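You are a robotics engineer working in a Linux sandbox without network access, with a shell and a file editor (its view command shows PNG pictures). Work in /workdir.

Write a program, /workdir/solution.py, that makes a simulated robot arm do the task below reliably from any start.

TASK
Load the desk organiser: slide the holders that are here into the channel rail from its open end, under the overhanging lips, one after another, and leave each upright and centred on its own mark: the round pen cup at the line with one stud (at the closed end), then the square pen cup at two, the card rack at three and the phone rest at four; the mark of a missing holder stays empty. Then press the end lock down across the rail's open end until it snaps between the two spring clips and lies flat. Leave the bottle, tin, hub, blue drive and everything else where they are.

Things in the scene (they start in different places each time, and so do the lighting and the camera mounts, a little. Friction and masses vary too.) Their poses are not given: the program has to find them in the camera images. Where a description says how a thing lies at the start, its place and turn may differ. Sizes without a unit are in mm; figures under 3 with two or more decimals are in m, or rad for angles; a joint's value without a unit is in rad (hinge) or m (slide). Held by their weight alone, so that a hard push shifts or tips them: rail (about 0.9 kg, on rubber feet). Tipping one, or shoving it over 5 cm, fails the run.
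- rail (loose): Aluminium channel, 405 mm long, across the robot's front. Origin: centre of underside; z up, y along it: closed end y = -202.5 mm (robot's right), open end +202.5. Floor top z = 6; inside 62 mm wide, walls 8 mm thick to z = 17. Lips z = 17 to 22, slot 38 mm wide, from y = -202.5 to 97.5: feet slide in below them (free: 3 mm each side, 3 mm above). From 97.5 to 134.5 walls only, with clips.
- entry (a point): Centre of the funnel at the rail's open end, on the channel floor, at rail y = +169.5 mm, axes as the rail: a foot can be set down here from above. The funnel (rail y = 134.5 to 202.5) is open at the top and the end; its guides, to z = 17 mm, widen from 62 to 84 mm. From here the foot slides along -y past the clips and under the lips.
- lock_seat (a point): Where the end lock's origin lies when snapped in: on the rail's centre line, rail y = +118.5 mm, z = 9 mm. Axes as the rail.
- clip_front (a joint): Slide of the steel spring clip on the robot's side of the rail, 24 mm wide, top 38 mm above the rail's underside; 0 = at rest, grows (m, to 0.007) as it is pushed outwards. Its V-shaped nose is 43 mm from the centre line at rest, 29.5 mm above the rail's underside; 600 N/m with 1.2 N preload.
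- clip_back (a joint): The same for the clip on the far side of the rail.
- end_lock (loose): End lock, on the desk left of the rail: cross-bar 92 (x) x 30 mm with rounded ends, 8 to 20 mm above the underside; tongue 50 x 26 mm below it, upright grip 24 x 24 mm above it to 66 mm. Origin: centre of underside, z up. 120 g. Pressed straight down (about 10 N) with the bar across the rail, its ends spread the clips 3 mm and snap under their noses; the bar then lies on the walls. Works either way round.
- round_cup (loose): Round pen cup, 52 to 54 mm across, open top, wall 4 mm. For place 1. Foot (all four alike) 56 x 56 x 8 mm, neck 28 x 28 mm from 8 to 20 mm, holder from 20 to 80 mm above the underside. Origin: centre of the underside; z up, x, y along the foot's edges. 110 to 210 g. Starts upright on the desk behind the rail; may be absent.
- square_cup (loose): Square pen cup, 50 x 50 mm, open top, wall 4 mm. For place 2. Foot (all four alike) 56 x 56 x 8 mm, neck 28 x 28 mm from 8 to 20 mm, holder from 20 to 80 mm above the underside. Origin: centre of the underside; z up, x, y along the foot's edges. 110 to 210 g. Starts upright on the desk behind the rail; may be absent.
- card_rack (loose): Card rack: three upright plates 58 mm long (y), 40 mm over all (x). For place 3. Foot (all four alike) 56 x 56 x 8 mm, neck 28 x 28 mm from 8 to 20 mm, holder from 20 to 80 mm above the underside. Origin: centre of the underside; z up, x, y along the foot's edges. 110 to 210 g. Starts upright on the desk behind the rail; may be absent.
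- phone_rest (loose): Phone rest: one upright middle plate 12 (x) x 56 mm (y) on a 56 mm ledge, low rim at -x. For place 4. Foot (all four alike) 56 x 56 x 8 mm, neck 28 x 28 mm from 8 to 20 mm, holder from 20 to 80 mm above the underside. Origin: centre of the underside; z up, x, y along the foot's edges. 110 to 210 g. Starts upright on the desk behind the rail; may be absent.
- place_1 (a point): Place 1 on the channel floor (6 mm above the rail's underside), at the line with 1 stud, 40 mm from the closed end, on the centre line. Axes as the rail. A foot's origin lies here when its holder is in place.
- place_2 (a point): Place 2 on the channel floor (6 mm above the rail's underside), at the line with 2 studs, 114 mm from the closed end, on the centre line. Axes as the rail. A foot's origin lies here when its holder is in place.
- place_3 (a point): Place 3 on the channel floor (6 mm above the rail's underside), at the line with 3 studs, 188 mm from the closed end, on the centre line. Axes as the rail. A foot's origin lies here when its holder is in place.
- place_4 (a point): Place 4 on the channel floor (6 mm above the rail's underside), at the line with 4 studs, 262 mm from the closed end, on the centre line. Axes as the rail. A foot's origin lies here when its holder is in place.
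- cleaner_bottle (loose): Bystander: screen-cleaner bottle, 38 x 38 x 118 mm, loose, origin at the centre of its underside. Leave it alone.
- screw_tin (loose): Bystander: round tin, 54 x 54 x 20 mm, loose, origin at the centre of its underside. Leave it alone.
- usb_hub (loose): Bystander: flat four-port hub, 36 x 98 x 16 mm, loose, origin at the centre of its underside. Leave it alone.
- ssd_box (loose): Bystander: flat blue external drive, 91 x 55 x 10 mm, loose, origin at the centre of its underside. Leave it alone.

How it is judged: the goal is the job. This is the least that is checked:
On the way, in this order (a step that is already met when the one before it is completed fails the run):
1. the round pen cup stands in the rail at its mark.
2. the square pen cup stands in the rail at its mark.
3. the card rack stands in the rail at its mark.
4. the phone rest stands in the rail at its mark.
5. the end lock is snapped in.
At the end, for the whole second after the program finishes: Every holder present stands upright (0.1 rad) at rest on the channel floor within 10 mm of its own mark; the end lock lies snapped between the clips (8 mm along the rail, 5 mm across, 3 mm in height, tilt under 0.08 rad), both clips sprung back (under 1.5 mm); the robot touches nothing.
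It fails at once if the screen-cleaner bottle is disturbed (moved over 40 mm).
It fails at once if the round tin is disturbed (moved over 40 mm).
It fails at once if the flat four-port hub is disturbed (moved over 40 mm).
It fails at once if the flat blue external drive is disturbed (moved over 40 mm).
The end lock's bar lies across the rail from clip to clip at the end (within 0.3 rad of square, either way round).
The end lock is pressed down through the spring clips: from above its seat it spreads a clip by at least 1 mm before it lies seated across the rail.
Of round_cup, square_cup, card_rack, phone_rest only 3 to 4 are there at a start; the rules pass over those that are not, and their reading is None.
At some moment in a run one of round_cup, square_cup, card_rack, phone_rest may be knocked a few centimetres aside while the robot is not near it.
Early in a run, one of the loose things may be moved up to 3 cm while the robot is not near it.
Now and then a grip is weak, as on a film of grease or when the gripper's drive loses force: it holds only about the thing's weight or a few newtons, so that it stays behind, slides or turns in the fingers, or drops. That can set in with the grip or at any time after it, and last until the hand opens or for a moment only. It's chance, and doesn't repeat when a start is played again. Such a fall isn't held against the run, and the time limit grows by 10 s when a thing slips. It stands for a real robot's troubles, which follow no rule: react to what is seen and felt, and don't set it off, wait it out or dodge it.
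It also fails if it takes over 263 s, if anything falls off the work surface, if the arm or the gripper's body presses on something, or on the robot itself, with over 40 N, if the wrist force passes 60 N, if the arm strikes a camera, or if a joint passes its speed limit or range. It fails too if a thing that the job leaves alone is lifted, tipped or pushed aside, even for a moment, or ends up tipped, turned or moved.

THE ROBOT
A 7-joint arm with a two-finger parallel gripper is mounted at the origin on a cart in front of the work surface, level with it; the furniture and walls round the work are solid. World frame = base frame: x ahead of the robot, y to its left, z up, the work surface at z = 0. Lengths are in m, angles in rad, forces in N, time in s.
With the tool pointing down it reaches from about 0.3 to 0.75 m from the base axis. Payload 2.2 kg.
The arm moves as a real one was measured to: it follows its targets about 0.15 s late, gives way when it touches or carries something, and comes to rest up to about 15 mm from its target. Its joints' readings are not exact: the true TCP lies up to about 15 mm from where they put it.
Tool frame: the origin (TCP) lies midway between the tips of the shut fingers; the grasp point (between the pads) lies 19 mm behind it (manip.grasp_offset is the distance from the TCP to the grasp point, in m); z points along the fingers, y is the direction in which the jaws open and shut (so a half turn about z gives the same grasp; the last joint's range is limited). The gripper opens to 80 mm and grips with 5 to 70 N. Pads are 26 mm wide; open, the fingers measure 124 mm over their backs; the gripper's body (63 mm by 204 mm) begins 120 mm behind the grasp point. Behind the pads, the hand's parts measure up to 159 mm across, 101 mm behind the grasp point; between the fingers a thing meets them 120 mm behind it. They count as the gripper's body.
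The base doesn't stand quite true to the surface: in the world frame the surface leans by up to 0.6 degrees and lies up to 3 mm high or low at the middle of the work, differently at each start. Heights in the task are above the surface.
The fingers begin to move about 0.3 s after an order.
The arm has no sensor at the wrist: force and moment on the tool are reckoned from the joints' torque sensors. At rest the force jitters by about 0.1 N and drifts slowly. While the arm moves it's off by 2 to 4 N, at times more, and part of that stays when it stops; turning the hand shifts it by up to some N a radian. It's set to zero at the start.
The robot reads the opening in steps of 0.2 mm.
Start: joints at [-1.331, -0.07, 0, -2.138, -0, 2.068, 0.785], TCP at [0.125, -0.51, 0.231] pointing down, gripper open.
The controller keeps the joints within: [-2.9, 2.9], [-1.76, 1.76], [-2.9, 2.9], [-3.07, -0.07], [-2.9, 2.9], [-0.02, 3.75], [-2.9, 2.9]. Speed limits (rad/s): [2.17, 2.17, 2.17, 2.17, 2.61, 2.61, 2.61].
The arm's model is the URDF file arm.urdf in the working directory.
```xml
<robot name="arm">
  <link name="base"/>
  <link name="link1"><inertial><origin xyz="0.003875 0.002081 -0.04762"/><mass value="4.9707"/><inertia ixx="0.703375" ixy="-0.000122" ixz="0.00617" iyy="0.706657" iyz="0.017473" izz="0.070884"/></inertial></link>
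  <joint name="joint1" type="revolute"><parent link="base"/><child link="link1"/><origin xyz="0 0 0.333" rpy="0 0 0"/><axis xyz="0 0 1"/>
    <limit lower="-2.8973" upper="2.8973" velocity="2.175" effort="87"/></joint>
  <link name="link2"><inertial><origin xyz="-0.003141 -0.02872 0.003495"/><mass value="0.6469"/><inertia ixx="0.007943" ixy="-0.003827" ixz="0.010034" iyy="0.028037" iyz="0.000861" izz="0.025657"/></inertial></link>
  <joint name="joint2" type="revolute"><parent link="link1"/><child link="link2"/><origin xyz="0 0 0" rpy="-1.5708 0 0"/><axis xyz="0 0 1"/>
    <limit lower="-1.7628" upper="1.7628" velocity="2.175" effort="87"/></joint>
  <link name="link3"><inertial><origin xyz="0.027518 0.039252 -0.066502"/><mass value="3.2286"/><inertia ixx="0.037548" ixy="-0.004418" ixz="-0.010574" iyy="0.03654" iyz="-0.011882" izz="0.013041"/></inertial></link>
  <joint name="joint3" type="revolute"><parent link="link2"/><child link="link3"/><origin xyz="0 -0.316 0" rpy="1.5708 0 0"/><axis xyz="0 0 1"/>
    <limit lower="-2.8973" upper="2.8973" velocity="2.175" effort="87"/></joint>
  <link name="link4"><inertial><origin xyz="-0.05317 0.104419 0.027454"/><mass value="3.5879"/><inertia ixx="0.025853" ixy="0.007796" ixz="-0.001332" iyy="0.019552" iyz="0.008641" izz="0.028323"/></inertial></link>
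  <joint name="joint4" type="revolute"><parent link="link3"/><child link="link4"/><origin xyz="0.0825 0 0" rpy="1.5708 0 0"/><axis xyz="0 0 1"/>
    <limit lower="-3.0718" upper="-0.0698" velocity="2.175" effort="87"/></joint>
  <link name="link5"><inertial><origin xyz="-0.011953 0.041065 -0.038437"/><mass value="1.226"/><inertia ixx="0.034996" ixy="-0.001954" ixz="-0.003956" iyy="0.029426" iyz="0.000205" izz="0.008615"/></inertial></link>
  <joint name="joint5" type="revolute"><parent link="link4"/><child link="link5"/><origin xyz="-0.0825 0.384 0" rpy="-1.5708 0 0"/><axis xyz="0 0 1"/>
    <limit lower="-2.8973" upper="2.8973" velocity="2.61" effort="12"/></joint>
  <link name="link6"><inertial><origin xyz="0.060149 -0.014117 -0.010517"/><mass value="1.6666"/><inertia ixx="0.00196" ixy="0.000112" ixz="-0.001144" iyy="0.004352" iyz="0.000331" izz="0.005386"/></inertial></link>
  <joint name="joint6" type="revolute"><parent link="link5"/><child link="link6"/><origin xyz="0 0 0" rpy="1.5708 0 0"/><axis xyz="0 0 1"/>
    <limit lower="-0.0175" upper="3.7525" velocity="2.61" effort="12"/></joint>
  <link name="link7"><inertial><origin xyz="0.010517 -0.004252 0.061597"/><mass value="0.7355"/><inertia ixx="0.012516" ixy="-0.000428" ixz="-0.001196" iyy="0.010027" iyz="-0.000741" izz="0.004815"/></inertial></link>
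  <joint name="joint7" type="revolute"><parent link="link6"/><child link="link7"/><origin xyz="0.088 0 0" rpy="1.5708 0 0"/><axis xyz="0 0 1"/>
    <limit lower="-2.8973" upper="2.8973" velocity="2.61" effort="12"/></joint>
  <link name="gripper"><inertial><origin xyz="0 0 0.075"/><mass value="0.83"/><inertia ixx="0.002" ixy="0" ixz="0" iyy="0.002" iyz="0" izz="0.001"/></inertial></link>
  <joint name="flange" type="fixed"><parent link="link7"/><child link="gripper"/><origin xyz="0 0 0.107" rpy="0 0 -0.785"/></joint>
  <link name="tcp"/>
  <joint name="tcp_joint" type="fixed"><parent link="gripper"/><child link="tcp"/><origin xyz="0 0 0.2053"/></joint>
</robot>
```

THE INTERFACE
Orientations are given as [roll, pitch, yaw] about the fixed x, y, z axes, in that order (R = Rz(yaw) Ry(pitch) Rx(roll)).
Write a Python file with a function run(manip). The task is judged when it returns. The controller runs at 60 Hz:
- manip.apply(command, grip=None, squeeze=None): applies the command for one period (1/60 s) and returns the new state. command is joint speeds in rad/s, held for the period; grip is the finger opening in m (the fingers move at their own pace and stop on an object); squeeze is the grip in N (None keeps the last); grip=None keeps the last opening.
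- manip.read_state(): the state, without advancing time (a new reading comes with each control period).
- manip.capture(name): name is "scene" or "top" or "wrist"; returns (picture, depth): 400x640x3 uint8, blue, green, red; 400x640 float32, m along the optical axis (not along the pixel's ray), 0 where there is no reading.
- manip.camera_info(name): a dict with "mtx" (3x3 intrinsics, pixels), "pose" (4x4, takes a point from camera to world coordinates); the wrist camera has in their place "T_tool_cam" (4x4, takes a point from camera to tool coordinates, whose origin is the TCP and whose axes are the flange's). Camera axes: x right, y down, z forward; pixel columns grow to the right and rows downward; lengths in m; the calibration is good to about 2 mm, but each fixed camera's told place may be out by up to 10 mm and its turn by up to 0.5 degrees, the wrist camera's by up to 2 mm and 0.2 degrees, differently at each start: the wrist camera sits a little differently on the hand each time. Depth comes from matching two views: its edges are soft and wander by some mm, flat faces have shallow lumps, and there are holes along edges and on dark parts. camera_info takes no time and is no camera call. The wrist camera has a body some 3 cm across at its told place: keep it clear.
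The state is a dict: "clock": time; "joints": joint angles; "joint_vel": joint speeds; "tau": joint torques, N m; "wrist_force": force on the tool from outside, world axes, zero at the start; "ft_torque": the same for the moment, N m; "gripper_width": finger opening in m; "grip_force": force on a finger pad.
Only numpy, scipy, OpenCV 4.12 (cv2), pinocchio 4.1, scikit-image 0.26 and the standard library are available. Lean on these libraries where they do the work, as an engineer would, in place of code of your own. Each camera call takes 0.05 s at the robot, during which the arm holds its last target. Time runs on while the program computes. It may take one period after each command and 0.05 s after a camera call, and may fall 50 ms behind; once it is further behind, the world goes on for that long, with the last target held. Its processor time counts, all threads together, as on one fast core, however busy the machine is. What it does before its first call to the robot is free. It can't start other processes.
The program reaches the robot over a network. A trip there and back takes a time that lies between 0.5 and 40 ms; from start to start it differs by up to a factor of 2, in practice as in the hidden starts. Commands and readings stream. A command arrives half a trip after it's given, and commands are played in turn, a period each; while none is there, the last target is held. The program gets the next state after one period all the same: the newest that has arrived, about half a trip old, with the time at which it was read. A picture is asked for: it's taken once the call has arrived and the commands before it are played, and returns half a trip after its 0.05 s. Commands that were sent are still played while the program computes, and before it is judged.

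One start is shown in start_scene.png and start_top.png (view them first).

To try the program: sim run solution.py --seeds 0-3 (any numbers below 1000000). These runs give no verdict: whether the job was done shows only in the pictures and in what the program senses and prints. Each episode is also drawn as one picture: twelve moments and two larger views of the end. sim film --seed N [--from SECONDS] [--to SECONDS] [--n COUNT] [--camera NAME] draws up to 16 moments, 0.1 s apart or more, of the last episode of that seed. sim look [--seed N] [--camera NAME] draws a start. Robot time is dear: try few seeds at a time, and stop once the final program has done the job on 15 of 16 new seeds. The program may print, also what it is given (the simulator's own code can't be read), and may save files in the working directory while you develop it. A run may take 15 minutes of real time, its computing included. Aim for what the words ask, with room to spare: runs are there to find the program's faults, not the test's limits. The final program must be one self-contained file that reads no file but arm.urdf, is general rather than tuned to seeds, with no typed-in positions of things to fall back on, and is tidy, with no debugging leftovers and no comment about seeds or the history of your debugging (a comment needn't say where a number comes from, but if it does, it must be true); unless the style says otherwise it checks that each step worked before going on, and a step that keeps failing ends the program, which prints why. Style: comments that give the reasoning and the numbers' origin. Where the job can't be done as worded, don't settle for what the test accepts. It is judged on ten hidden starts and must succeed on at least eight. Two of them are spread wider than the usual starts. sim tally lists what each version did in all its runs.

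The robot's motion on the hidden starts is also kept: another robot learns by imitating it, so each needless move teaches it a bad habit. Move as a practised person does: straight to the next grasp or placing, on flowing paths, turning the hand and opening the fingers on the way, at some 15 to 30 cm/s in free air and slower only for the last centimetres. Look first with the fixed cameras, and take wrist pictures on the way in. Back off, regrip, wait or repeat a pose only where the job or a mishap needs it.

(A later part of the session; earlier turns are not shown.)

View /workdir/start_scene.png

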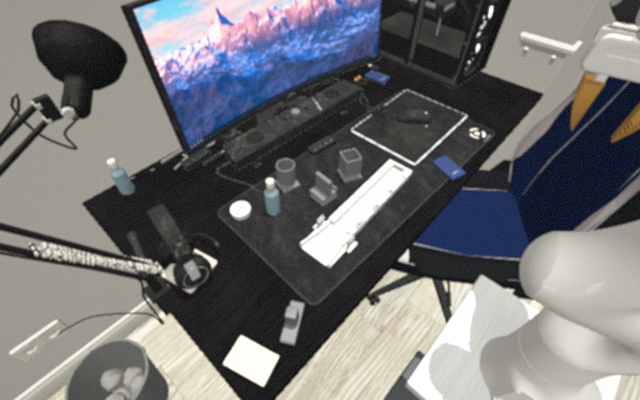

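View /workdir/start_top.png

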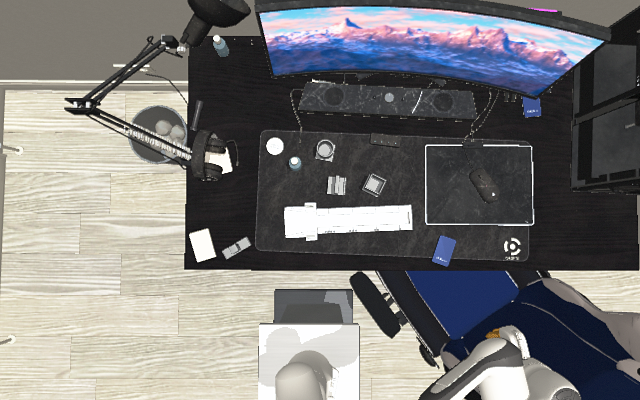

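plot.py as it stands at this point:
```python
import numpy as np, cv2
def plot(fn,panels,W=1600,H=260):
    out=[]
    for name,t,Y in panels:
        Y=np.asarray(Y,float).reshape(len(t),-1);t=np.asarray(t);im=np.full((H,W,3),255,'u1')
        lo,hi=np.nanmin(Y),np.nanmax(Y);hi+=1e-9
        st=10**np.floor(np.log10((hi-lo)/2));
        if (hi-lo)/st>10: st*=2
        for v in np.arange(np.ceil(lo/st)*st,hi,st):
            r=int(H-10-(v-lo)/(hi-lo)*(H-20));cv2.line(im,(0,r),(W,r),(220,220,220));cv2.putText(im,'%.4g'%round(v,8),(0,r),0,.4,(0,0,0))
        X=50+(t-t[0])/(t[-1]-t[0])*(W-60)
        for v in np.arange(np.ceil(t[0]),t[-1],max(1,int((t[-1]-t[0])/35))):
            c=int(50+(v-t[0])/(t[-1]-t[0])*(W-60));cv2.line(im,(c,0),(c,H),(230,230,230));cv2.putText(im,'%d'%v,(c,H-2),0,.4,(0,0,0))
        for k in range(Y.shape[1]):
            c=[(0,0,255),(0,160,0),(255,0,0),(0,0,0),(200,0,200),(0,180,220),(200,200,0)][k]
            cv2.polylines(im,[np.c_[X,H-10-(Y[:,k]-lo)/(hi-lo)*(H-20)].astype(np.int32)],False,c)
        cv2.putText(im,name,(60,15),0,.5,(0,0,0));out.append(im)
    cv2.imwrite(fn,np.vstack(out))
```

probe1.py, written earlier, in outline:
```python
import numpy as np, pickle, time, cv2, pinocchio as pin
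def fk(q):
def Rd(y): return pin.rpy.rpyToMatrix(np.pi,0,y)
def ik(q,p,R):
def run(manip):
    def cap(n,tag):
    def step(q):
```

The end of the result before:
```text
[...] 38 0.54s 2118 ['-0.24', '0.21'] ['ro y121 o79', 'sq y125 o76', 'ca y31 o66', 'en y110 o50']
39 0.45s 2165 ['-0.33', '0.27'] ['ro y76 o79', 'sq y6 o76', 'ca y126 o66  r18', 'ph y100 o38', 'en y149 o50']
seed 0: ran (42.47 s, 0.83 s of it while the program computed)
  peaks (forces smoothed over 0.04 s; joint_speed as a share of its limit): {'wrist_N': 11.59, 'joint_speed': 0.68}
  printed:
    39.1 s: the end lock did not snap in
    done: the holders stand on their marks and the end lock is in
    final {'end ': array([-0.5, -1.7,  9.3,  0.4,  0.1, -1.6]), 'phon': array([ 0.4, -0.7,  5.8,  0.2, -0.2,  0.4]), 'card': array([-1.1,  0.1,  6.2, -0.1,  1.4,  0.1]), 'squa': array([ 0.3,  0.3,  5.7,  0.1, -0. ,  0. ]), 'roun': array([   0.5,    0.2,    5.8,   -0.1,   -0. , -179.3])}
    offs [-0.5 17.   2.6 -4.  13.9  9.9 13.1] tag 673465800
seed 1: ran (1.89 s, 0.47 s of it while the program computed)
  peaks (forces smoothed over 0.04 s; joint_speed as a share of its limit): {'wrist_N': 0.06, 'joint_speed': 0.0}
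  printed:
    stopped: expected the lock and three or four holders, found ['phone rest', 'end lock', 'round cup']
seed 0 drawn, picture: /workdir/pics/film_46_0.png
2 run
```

```bash
cd /workdir; cat data/r_673465800.txt | cut -c1-230; cat > pl.py <<'E'
import pickle,sys,numpy as np
from plot import plot
R=pickle.load(open('data/r_%s.pkl'%sys.argv[1],'rb'));L=R['log']
if len(sys.argv)>2: L=[l for l in L if float(sys.argv[2])<l[0]['clock']<float(sys.argv[3])]
t=np.array([l[0]['clock'] for l in L]);p=np.array([l[4][:3,3] for l in L])
from probe1 import M,D,F,pin
v=np.array([pin.computeFrameJacobian(M,D,l[0]['joints'],F,pin.LOCAL_WORLD_ALIGNED)[:3]@l[0]['joint_vel'] for l in L])
plot('pics/a.png',[('p',t,p),('v',t,np.c_[v,np.linalg.norm(v,axis=1)]),('lag',t,[l[2]*1e3 for l in L]),('F',t,[l[3] for l in L]),('w, gripforce',t,[(l[0]['gripper_width']*1e3,l[0]['grip_force']) for l in L]),('cmd',t,[l[1] for l in L])],W=1800,H=250)
E
python3 pl.py 673465800; ls -t data | head -4
```

View /workdir/pics/film_46_0.png

View /workdir/pics/a.png

```text
0.62 START roun:246/0.57 squa:287/0.69 roun:423/0.79 squa:270/0.38 [459.9 -80.2   1.7   0.   -0.   -7.2] {'end lock': array([  9.2, 381.8,  -1.7,   4.1]), 'phone rest': array([161.9, 152.1,  -1. , -55.3]), 'card rack': array([253.
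0.62   grasp round cup yaw -61 open 79 interim 0 lean 0.00 1ms
0.62   travel [(0.0, np.float64(2.59), [457.0, 388.0, 0.0]), (np.float64(1.04), np.float64(1.56), [0.0, 0.0, -101.0])] 1ms
2.54  look#2 rail [454.8 -87.8   8.4  -0.3  -0.   -6. ] rail:420/0.96 42ms
2.60   track round cup True [126.4 -27.2   0.    0.   -0.1  27.3] roun:731/0.92 21ms
2.60   grasp round cup yaw -69 open 79 interim 0 lean 0.00 4ms
3.09  look#3 rail [461.7 -87.9  10.4   0.   -0.6  -6.8] rail:824/0.97 23ms
3.09   track round cup True [126.5 -28.2   0.   -0.7   0.1  34.3] roun:525/0.84 22ms
3.09   grasp round cup yaw -62 open 79 interim 0 lean 0.02 3ms
4.53 PICKED round cup w 50.9
4.53   travel [(0.0, np.float64(0.58), [0.0, 0.0, 53.0]), (0.0, np.float64(2.41), [-101.0, 221.0, 0.0]), (np.float64(2.21), np.float64(0.38), [0.0, 0.0, -22.0])] 5ms
4.96  look#4 rail [462.  -86.8  11.    0.1  -0.6  -6.7] part [121.9 -19.4  25.7  -0.6  -0.2  35.3] hand [  -0.     0.9   44.4 -179.9    0.3  -84.1] rail:489/0.98 roun:673/0.93 36ms
6.36  look#5 rail [461.9 -84.2  11.    0.3  -0.4  -6.6] part [ 30.4 126.9  52.2   0.6   0.3 137.5] hand [  -0.6   -0.4   44.3 -179.6    0.1  -82.8] rail:325/0.96 roun:689/0.95 38ms
6.98  look#6 rail [461.8 -84.3  10.6   0.2  -0.4  -6.8] part [ -0.4 181.   50.2  -0.2   0.1 178.9] hand [  -0.    -0.2   44.4 -179.8    0.1  -81.7] rail:200/0.99 roun:680/0.91 37ms
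7.78  look#7 rail [461.1 -84.1   8.8   0.2  -0.3  -6.7] part [  -1.3  177.8    6.2    0.2   -0.  -179.8] hand [  -0.1   -0.3   44.4 -179.6    0.   -82. ] rail:168/0.96 roun:690/0.94 30ms
8.52  look#8 rail [459.5 -84.    5.8   0.2  -0.2  -6.6] part [  -0.7   87.7    7.3   -0.    -0.  -179.9] hand [   0.3   -0.1   44.4 -179.7   -0.   -82. ] rail:437/0.99 roun:693/0.94 32ms
9.22  look#9 rail [458.2 -83.5   4.    0.3   0.   -6.7] part [ -0.4 -10.8   7.3  -0.   -0.2 179.4] hand [   0.7   -0.3   44.5 -179.7    0.3  -81.4] rail:425/0.99 roun:676/0.93 33ms
9.94  look#10 rail [456.9 -83.    2.9   0.3   0.1  -6.7] part [   0.5 -110.4    6.8   -0.2   -0.1 -179.6] hand [   1.1   -0.1   44.6 -179.9    0.5  -81.7] rail:229/0.98 roun:670/0.93 36ms
10.78  look#11 rail [456.7 -82.6   2.8   0.3   0.1  -6.7] rail:197/0.97 19ms
10.78 RELEASED roun:679/0.94 {'round cup': array([   0.5, -162.3,    5.8,   -0.1,   -0. , -179.3])}
10.78   grasp square cup yaw 118 open 76 interim 0 lean 0.01 1ms
10.78   travel [(0.0, np.float64(0.57), [0.0, 0.0, 51.0]), (0.4, np.float64(0.83), [106.0, -14.0, 0.0]), (np.float64(0.73), np.float64(0.5), [0.0, 0.0, 0.0])] 0ms
11.33  look#12 rail [456.3 -82.8   2.7   0.3   0.1  -6.8] rail:223/0.96 18ms
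11.33   track square cup True [ 106.  -167.7   -0.     0.     0.1   35.1] squa:481/0.98 15ms
11.33   grasp square cup yaw 118 open 76 interim 0 lean 0.01 3ms
11.83  look#13 rail [456.5 -83.    2.9   0.3   0.2  -6.7] rail:178/0.96 20ms
11.83   track square cup True [ 107.3 -168.    -0.6    0.     0.2   35.3] squa:588/0.90 14ms
11.83   grasp square cup yaw 119 open 76 interim 0 lean 0.01 3ms
13.17 PICKED square cup w 48.0
13.17   travel [(0.0, np.float64(0.6), [0.0, 0.0, 55.0]), (0.25, np.float64(1.75), [-66.0, 358.0, 0.0]), (np.float64(1.85), np.float64(0.37), [0.0, 0.0, -21.0])] 3ms
13.57  look#14 rail [456.6 -82.9   2.6   0.3   0.2  -6.7] part [ 107.8 -166.    22.7    0.    -0.2   35.4] hand [   1.6    0.8   43.7 -180.     0.3   90. ] rail:140/0.98 squa:552/0.92 23ms
14.59  look#15 rail [456.6 -81.9   2.5   0.3   0.2  -6.7] part [39.1 53.8 53.1 -0.  -0.1 13. ] hand [   1.6    0.5   43.7 -179.9    0.1   90. ] rail:435/1.00 squa:564/0.94 24ms
15.26  look#16 rail [456.8 -82.5   2.6   0.2   0.2  -6.8] part [ -1.3 180.5  49.4  -0.2   0.2   0.1] hand [   1.3    0.1   43.7 -180.    -0.1   89.9] rail:223/0.97 squa:574/0.95 26ms
16.02  look#17 rail [456.5 -81.9   2.4   0.2   0.2  -6.7] part [ -0.4 178.    6.3   0.    0.   -0.4] hand [   1.5    0.2   43.7 -179.9   -0.1   90.2] rail:173/0.97 squa:576/0.92 21ms
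16.73  look#18 rail [456.5 -82.6   2.3   0.2   0.2  -6.8] part [-0.6 93.5  7.1 -0.  -0.1  0.3] hand [   1.5    0.4   43.8 -180.     0.    90. ] rail:438/0.98 squa:599/0.97 27ms
17.47  look#19 rail [455.9 -83.2   2.1   0.2   0.2  -6.8] part [-0.5 -9.6  7.2  0.  -0.  -0.2] hand [   1.5    0.2   43.7 -180.    -0.1   90.2] rail:370/0.99 squa:582/0.94 25ms
18.49  look#20 rail [456.  -83.    2.2   0.2   0.2  -6.7] rail:197/1.00 16ms
18.49 RELEASED squa:597/0.94 {'square cup': array([  0.3, -88.2,   5.7,   0.1,  -0. ,   0. ]), 'round cup': array([   0.5, -162.3,    5.8,   -0.1,   -0. , -179.3])}
18.49   grasp card rack yaw 130 open 66 interim 0 lean 0.01 0ms
18.49   travel [(0.0, np.float64(0.58), [0.0, 0.0, 53.0]), (0.4, np.float64(1.48), [268.0, 108.0, 0.0]), (np.float64(0.99), np.float64(0.89), [0.0, 0.0, 0.0])] 2ms
19.69  look#21 rail [456.7 -83.1   2.1   0.2   0.2  -6.7] rail:280/0.97 18ms
19.69   track card rack True [255.3  52.5  -0.   -0.3  -0.6  46.8] card:733/0.95 14ms
19.69   grasp card rack yaw 130 open 66 interim 0 lean 0.01 3ms
20.19  look#22 rail [457.6 -82.4   2.    0.3   0.2  -6.6] rail:320/0.98 16ms
20.19   track card rack True [254.3  49.7   0.   -0.   -0.   46.4] card:303/0.93 13ms
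20.19   grasp card rack yaw 130 open 66 interim 0 lean 0.01 0ms
21.52 PICKED card rack w 37.9
21.52   travel [(0.0, np.float64(0.78), [0.0, 0.0, 95.0]), (0.2, np.float64(1.47), [-237.0, 158.0, 0.0]), (np.float64(1.24), np.float64(0.63), [0.0, 0.0, -61.0])] 4ms
21.95  look#23 rail [457.  -82.7   1.9   0.3   0.2  -6.7] part [252.1  49.4  25.8  -0.6   1.3  46.2] hand [  0.9  -2.3  42.7 179.5  -1.4  90.2] rail:131/0.98 card:285/0.92 27ms
22.62  look#24 rail [456.7 -82.2   1.6   0.3   0.2  -6.6] part [117.5 118.4  96.4  -0.6   1.4  22.1] hand [  0.9  -2.2  42.4 179.7  -1.4  89.6] rail:596/0.98 card:270/0.91 26ms
23.27  look#25 rail [456.8 -82.3   1.6   0.2   0.2  -6.7] part [ -1.8 179.5  51.8   0.1  -0.1  -0.9] hand [  1.   -2.6  42.6 179.8  -1.4  90.6] rail:222/0.99 card:277/0.88 25ms
24.06  look#26 rail [456.7 -82.1   1.5   0.2   0.2  -6.6] part [  1.1 178.6   8.   -0.4  -0.2   0.4] hand [  0.6  -2.1  42.4 179.3  -1.3  90. ] rail:176/0.97 card:273/0.91 25ms
24.79  look#27 rail [456.6 -82.4   1.5   0.2   0.2  -6.7] part [-0.2 89.9  7.5  0.4  0.3 -0.3] hand [  1.1  -2.8  42.9 179.8  -1.5  90.4] rail:416/0.99 card:280/0.86 22ms
25.24  look#28 rail [456.4 -82.7   1.3   0.2   0.2  -6.7] part [-0.2 26.5  7.6  0.1  0.4 -0. ] hand [  1.   -2.8  42.7 179.7  -1.7  90.4] rail:393/0.99 card:292/0.90 22ms
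26.00  look#29 rail [456.3 -82.5   1.3   0.2   0.2  -6.6] rail:289/0.99 15ms
26.00 RELEASED card:322/0.86 {'card rack': array([ -1.1, -14.4,   6.2,  -0.1,   1.4,   0.1]), 'square cup': array([  0.3, -88.2,   5.7,   0.1,  -0. ,   0. ]), 'round cup': array([   0.5, -162.3,    5.8,   -0.1,   -0. , -179.3])}
26.00   grasp phone rest yaw 28 open 38 interim 0 lean 0.01 0ms
26.00   travel [(0.0, np.float64(0.59), [0.0, 0.0, 55.0]), (0.45, np.float64(1.28), [179.0, 148.0, 0.0]), (np.float64(0.96), np.float64(0.77), [0.0, 0.0, 0.0])] 3ms
27.05  look#30 rail [456.5 -82.3   1.4   0.2   0.2  -6.7] rail:523/0.99 17ms
27.05   track phone rest True [165.6 151.2  -0.2  -0.    0.1 -57.2] phon:379/0.94 13ms
27.05   grasp phone rest yaw 26 open 38 interim 0 lean 0.01 0ms
27.55  look#31 rail [457.  -82.2   1.4   0.2   0.2  -6.8] rail:272/0.99 17ms
27.55   track phone rest True [163.2 151.6  -0.3   0.   -0.2 -55.7] phon:293/0.98 14ms
27.55   grasp phone rest yaw 27 open 38 interim 0 lean 0.00 0ms
28.88 PICKED phone rest w 10.0
28.88   travel [(0.0, np.float64(0.59), [0.0, 0.0, 54.0]), (0.0, np.float64(1.2), [-158.0, 48.0, 0.0]), (np.float64(0.88), np.float64(0.37), [0.0, 0.0, -21.0])] 2ms
29.32  look#32 rail [456.8 -82.3   1.2   0.3   0.2  -6.8] part [143.9 153.7  27.8   0.2  -0.1 -48.6] hand [  -2.2    0.4   43.8 -179.8   -0.1   89.8] rail:159/0.99 phon:289/0.89 24ms
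30.00  look#33 rail [456.8 -82.2   1.2   0.2   0.3  -6.7] part [  8.7 177.1  49.1   0.2   0.1  -2.5] hand [  -2.1   -0.    43.8 -179.7   -0.1   90. ] rail:129/0.96 phon:289/0.90 23ms
30.79  look#34 rail [456.8 -82.2   1.2   0.2   0.3  -6.7] part [  0.1 179.    6.    0.1  -0.    0.2] hand [  -2.1    0.6   43.8 -179.6   -0.1   89.7] rail:67/0.97 phon:288/0.91 35ms
31.46  look#35 rail [456.7 -82.4   1.2   0.2   0.2  -6.7] part [-0.4 98.2  7.  -0.3 -0.  -0.8] hand [  -2.2    0.5   43.7 -179.9    0.    90.5] rail:305/0.99 phon:296/0.92 21ms
32.23  look#36 rail [456.7 -82.1   1.2   0.2   0.2  -6.7] rail:382/0.98 14ms
32.23 RELEASED phon:348/0.96 {'phone rest': array([ 0.4, 58.8,  5.8,  0.2, -0.2,  0.4]), 'card rack': array([ -1.1, -14.4,   6.2,  -0.1,   1.4,   0.1]), 'square cup': array([  0.3, -88.2,   5.7,   0.1,  -0. ,   0. ]), 'round cup':
32.23   grasp end lock yaw 87 open 50 interim 0 lean 0.45 3ms
32.23   travel [(0.0, np.float64(0.58), [0.0, 0.0, 53.0]), (0.4, np.float64(1.62), [47.0, 325.0, 0.0]), (np.float64(1.05), np.float64(0.97), [0.0, 0.0, -12.0])] 2ms
33.57  look#37 rail [456.6 -81.7   2.    0.3   0.2  -6.6] rail:321/0.98 17ms
33.57   track end lock True [  9.6 382.7  -2.8  -0.4  -0.    3.9] end :862/0.96 9ms
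33.57   grasp end lock yaw 87 open 50 interim 0 lean 0.45 4ms
34.07  look#38 rail [456.6 -81.7   2.    0.3   0.2  -6.6] rail:0/0.00 24ms
34.07   track end lock True [  9.5 385.1  -3.1   0.2  -0.1   5. ] end :397/0.99 10ms
34.07   grasp end lock yaw 88 open 50 interim 0 lean 0.46 4ms
35.42 PICKED end lock w 21.9
35.42   travel [(0.0, np.float64(0.69), [0.0, 0.0, 74.0]), (0.0, np.float64(1.4), [-39.0, -264.0, 0.0]), (np.float64(1.21), np.float64(0.47), [0.0, 0.0, -35.0])] 4ms
35.85  look#39 rail [456.6 -81.7   2.    0.3   0.2  -6.6] part [ 11.5 358.1  25.4   0.   -0.5   4.5] hand [-22.5   0.1  22.2 153.9   0.1  89.9] rail:0/0.00 end :98/0.95 32ms
36.24  look#40 rail [456.7 -81.9   1.9   0.2   0.2  -6.6] part [  4.5 251.6  72.2   0.3   0.    3.4] hand [-21.9   1.   22.7 154.5  -0.5  89.1] rail:138/0.99 end :92/0.92 20ms
36.98  look#41 rail [456.7 -81.9   1.6   0.2   0.2  -6.7] part [ -2.  118.2  59.3  -0.4  -0.   -0.2] hand [-22.2   0.8  22.7 154.1  -0.2  89.4] rail:205/0.99 end :93/0.94 20ms
37.36  look#42 rail [456.7 -81.9   1.8   0.3   0.2  -6.6] part [  0.7 118.8  36.5   0.   -0.1   0.1] hand [-22.    0.8  22.8 154.3  -0.3  89.1] rail:216/0.98 end :93/0.94 21ms
38.47  look#43 rail [456.7 -81.8   1.8   0.3   0.2  -6.6] part [  3.6 116.7   8.5  -0.1   0.3  -2.3] hand [-21.7   4.1  22.7 154.5   0.4  91.4] rail:248/0.98 end :92/0.94 20ms
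38.70  look#44 rail [456.6 -81.7   1.7   0.3   0.2  -6.6] part [  3.7 117.4   8.5   0.3   0.3  -2. ] hand [-21.3   4.2  22.9 154.8   0.3  91.1] rail:247/0.97 end :98/0.92 22ms
38.93  look#45 rail [456.6 -81.4   1.7   0.3   0.2  -6.6] part [  3.8 116.8   8.5   0.5   0.1  -1. ] hand [-21.6   4.4  22.8 154.9   0.1  90.1] rail:243/0.97 end :100/0.95 18ms
40.89  look#46 rail [456.4 -81.7   1.7   0.3   0.2  -6.6] rail:304/1.00 13ms
41.02   find end lock True [ -0.5 116.8   9.3   0.4   0.1  -1.6] end :429/0.96 end :430/0.97 end :244/0.48 end :239/0.51 end :213/0.45 end :224/0.49 end :496/0.59 100ms
r_673465800.txt
r_673465800.pkl
r_633573630.txt
r_633573630.pkl
```

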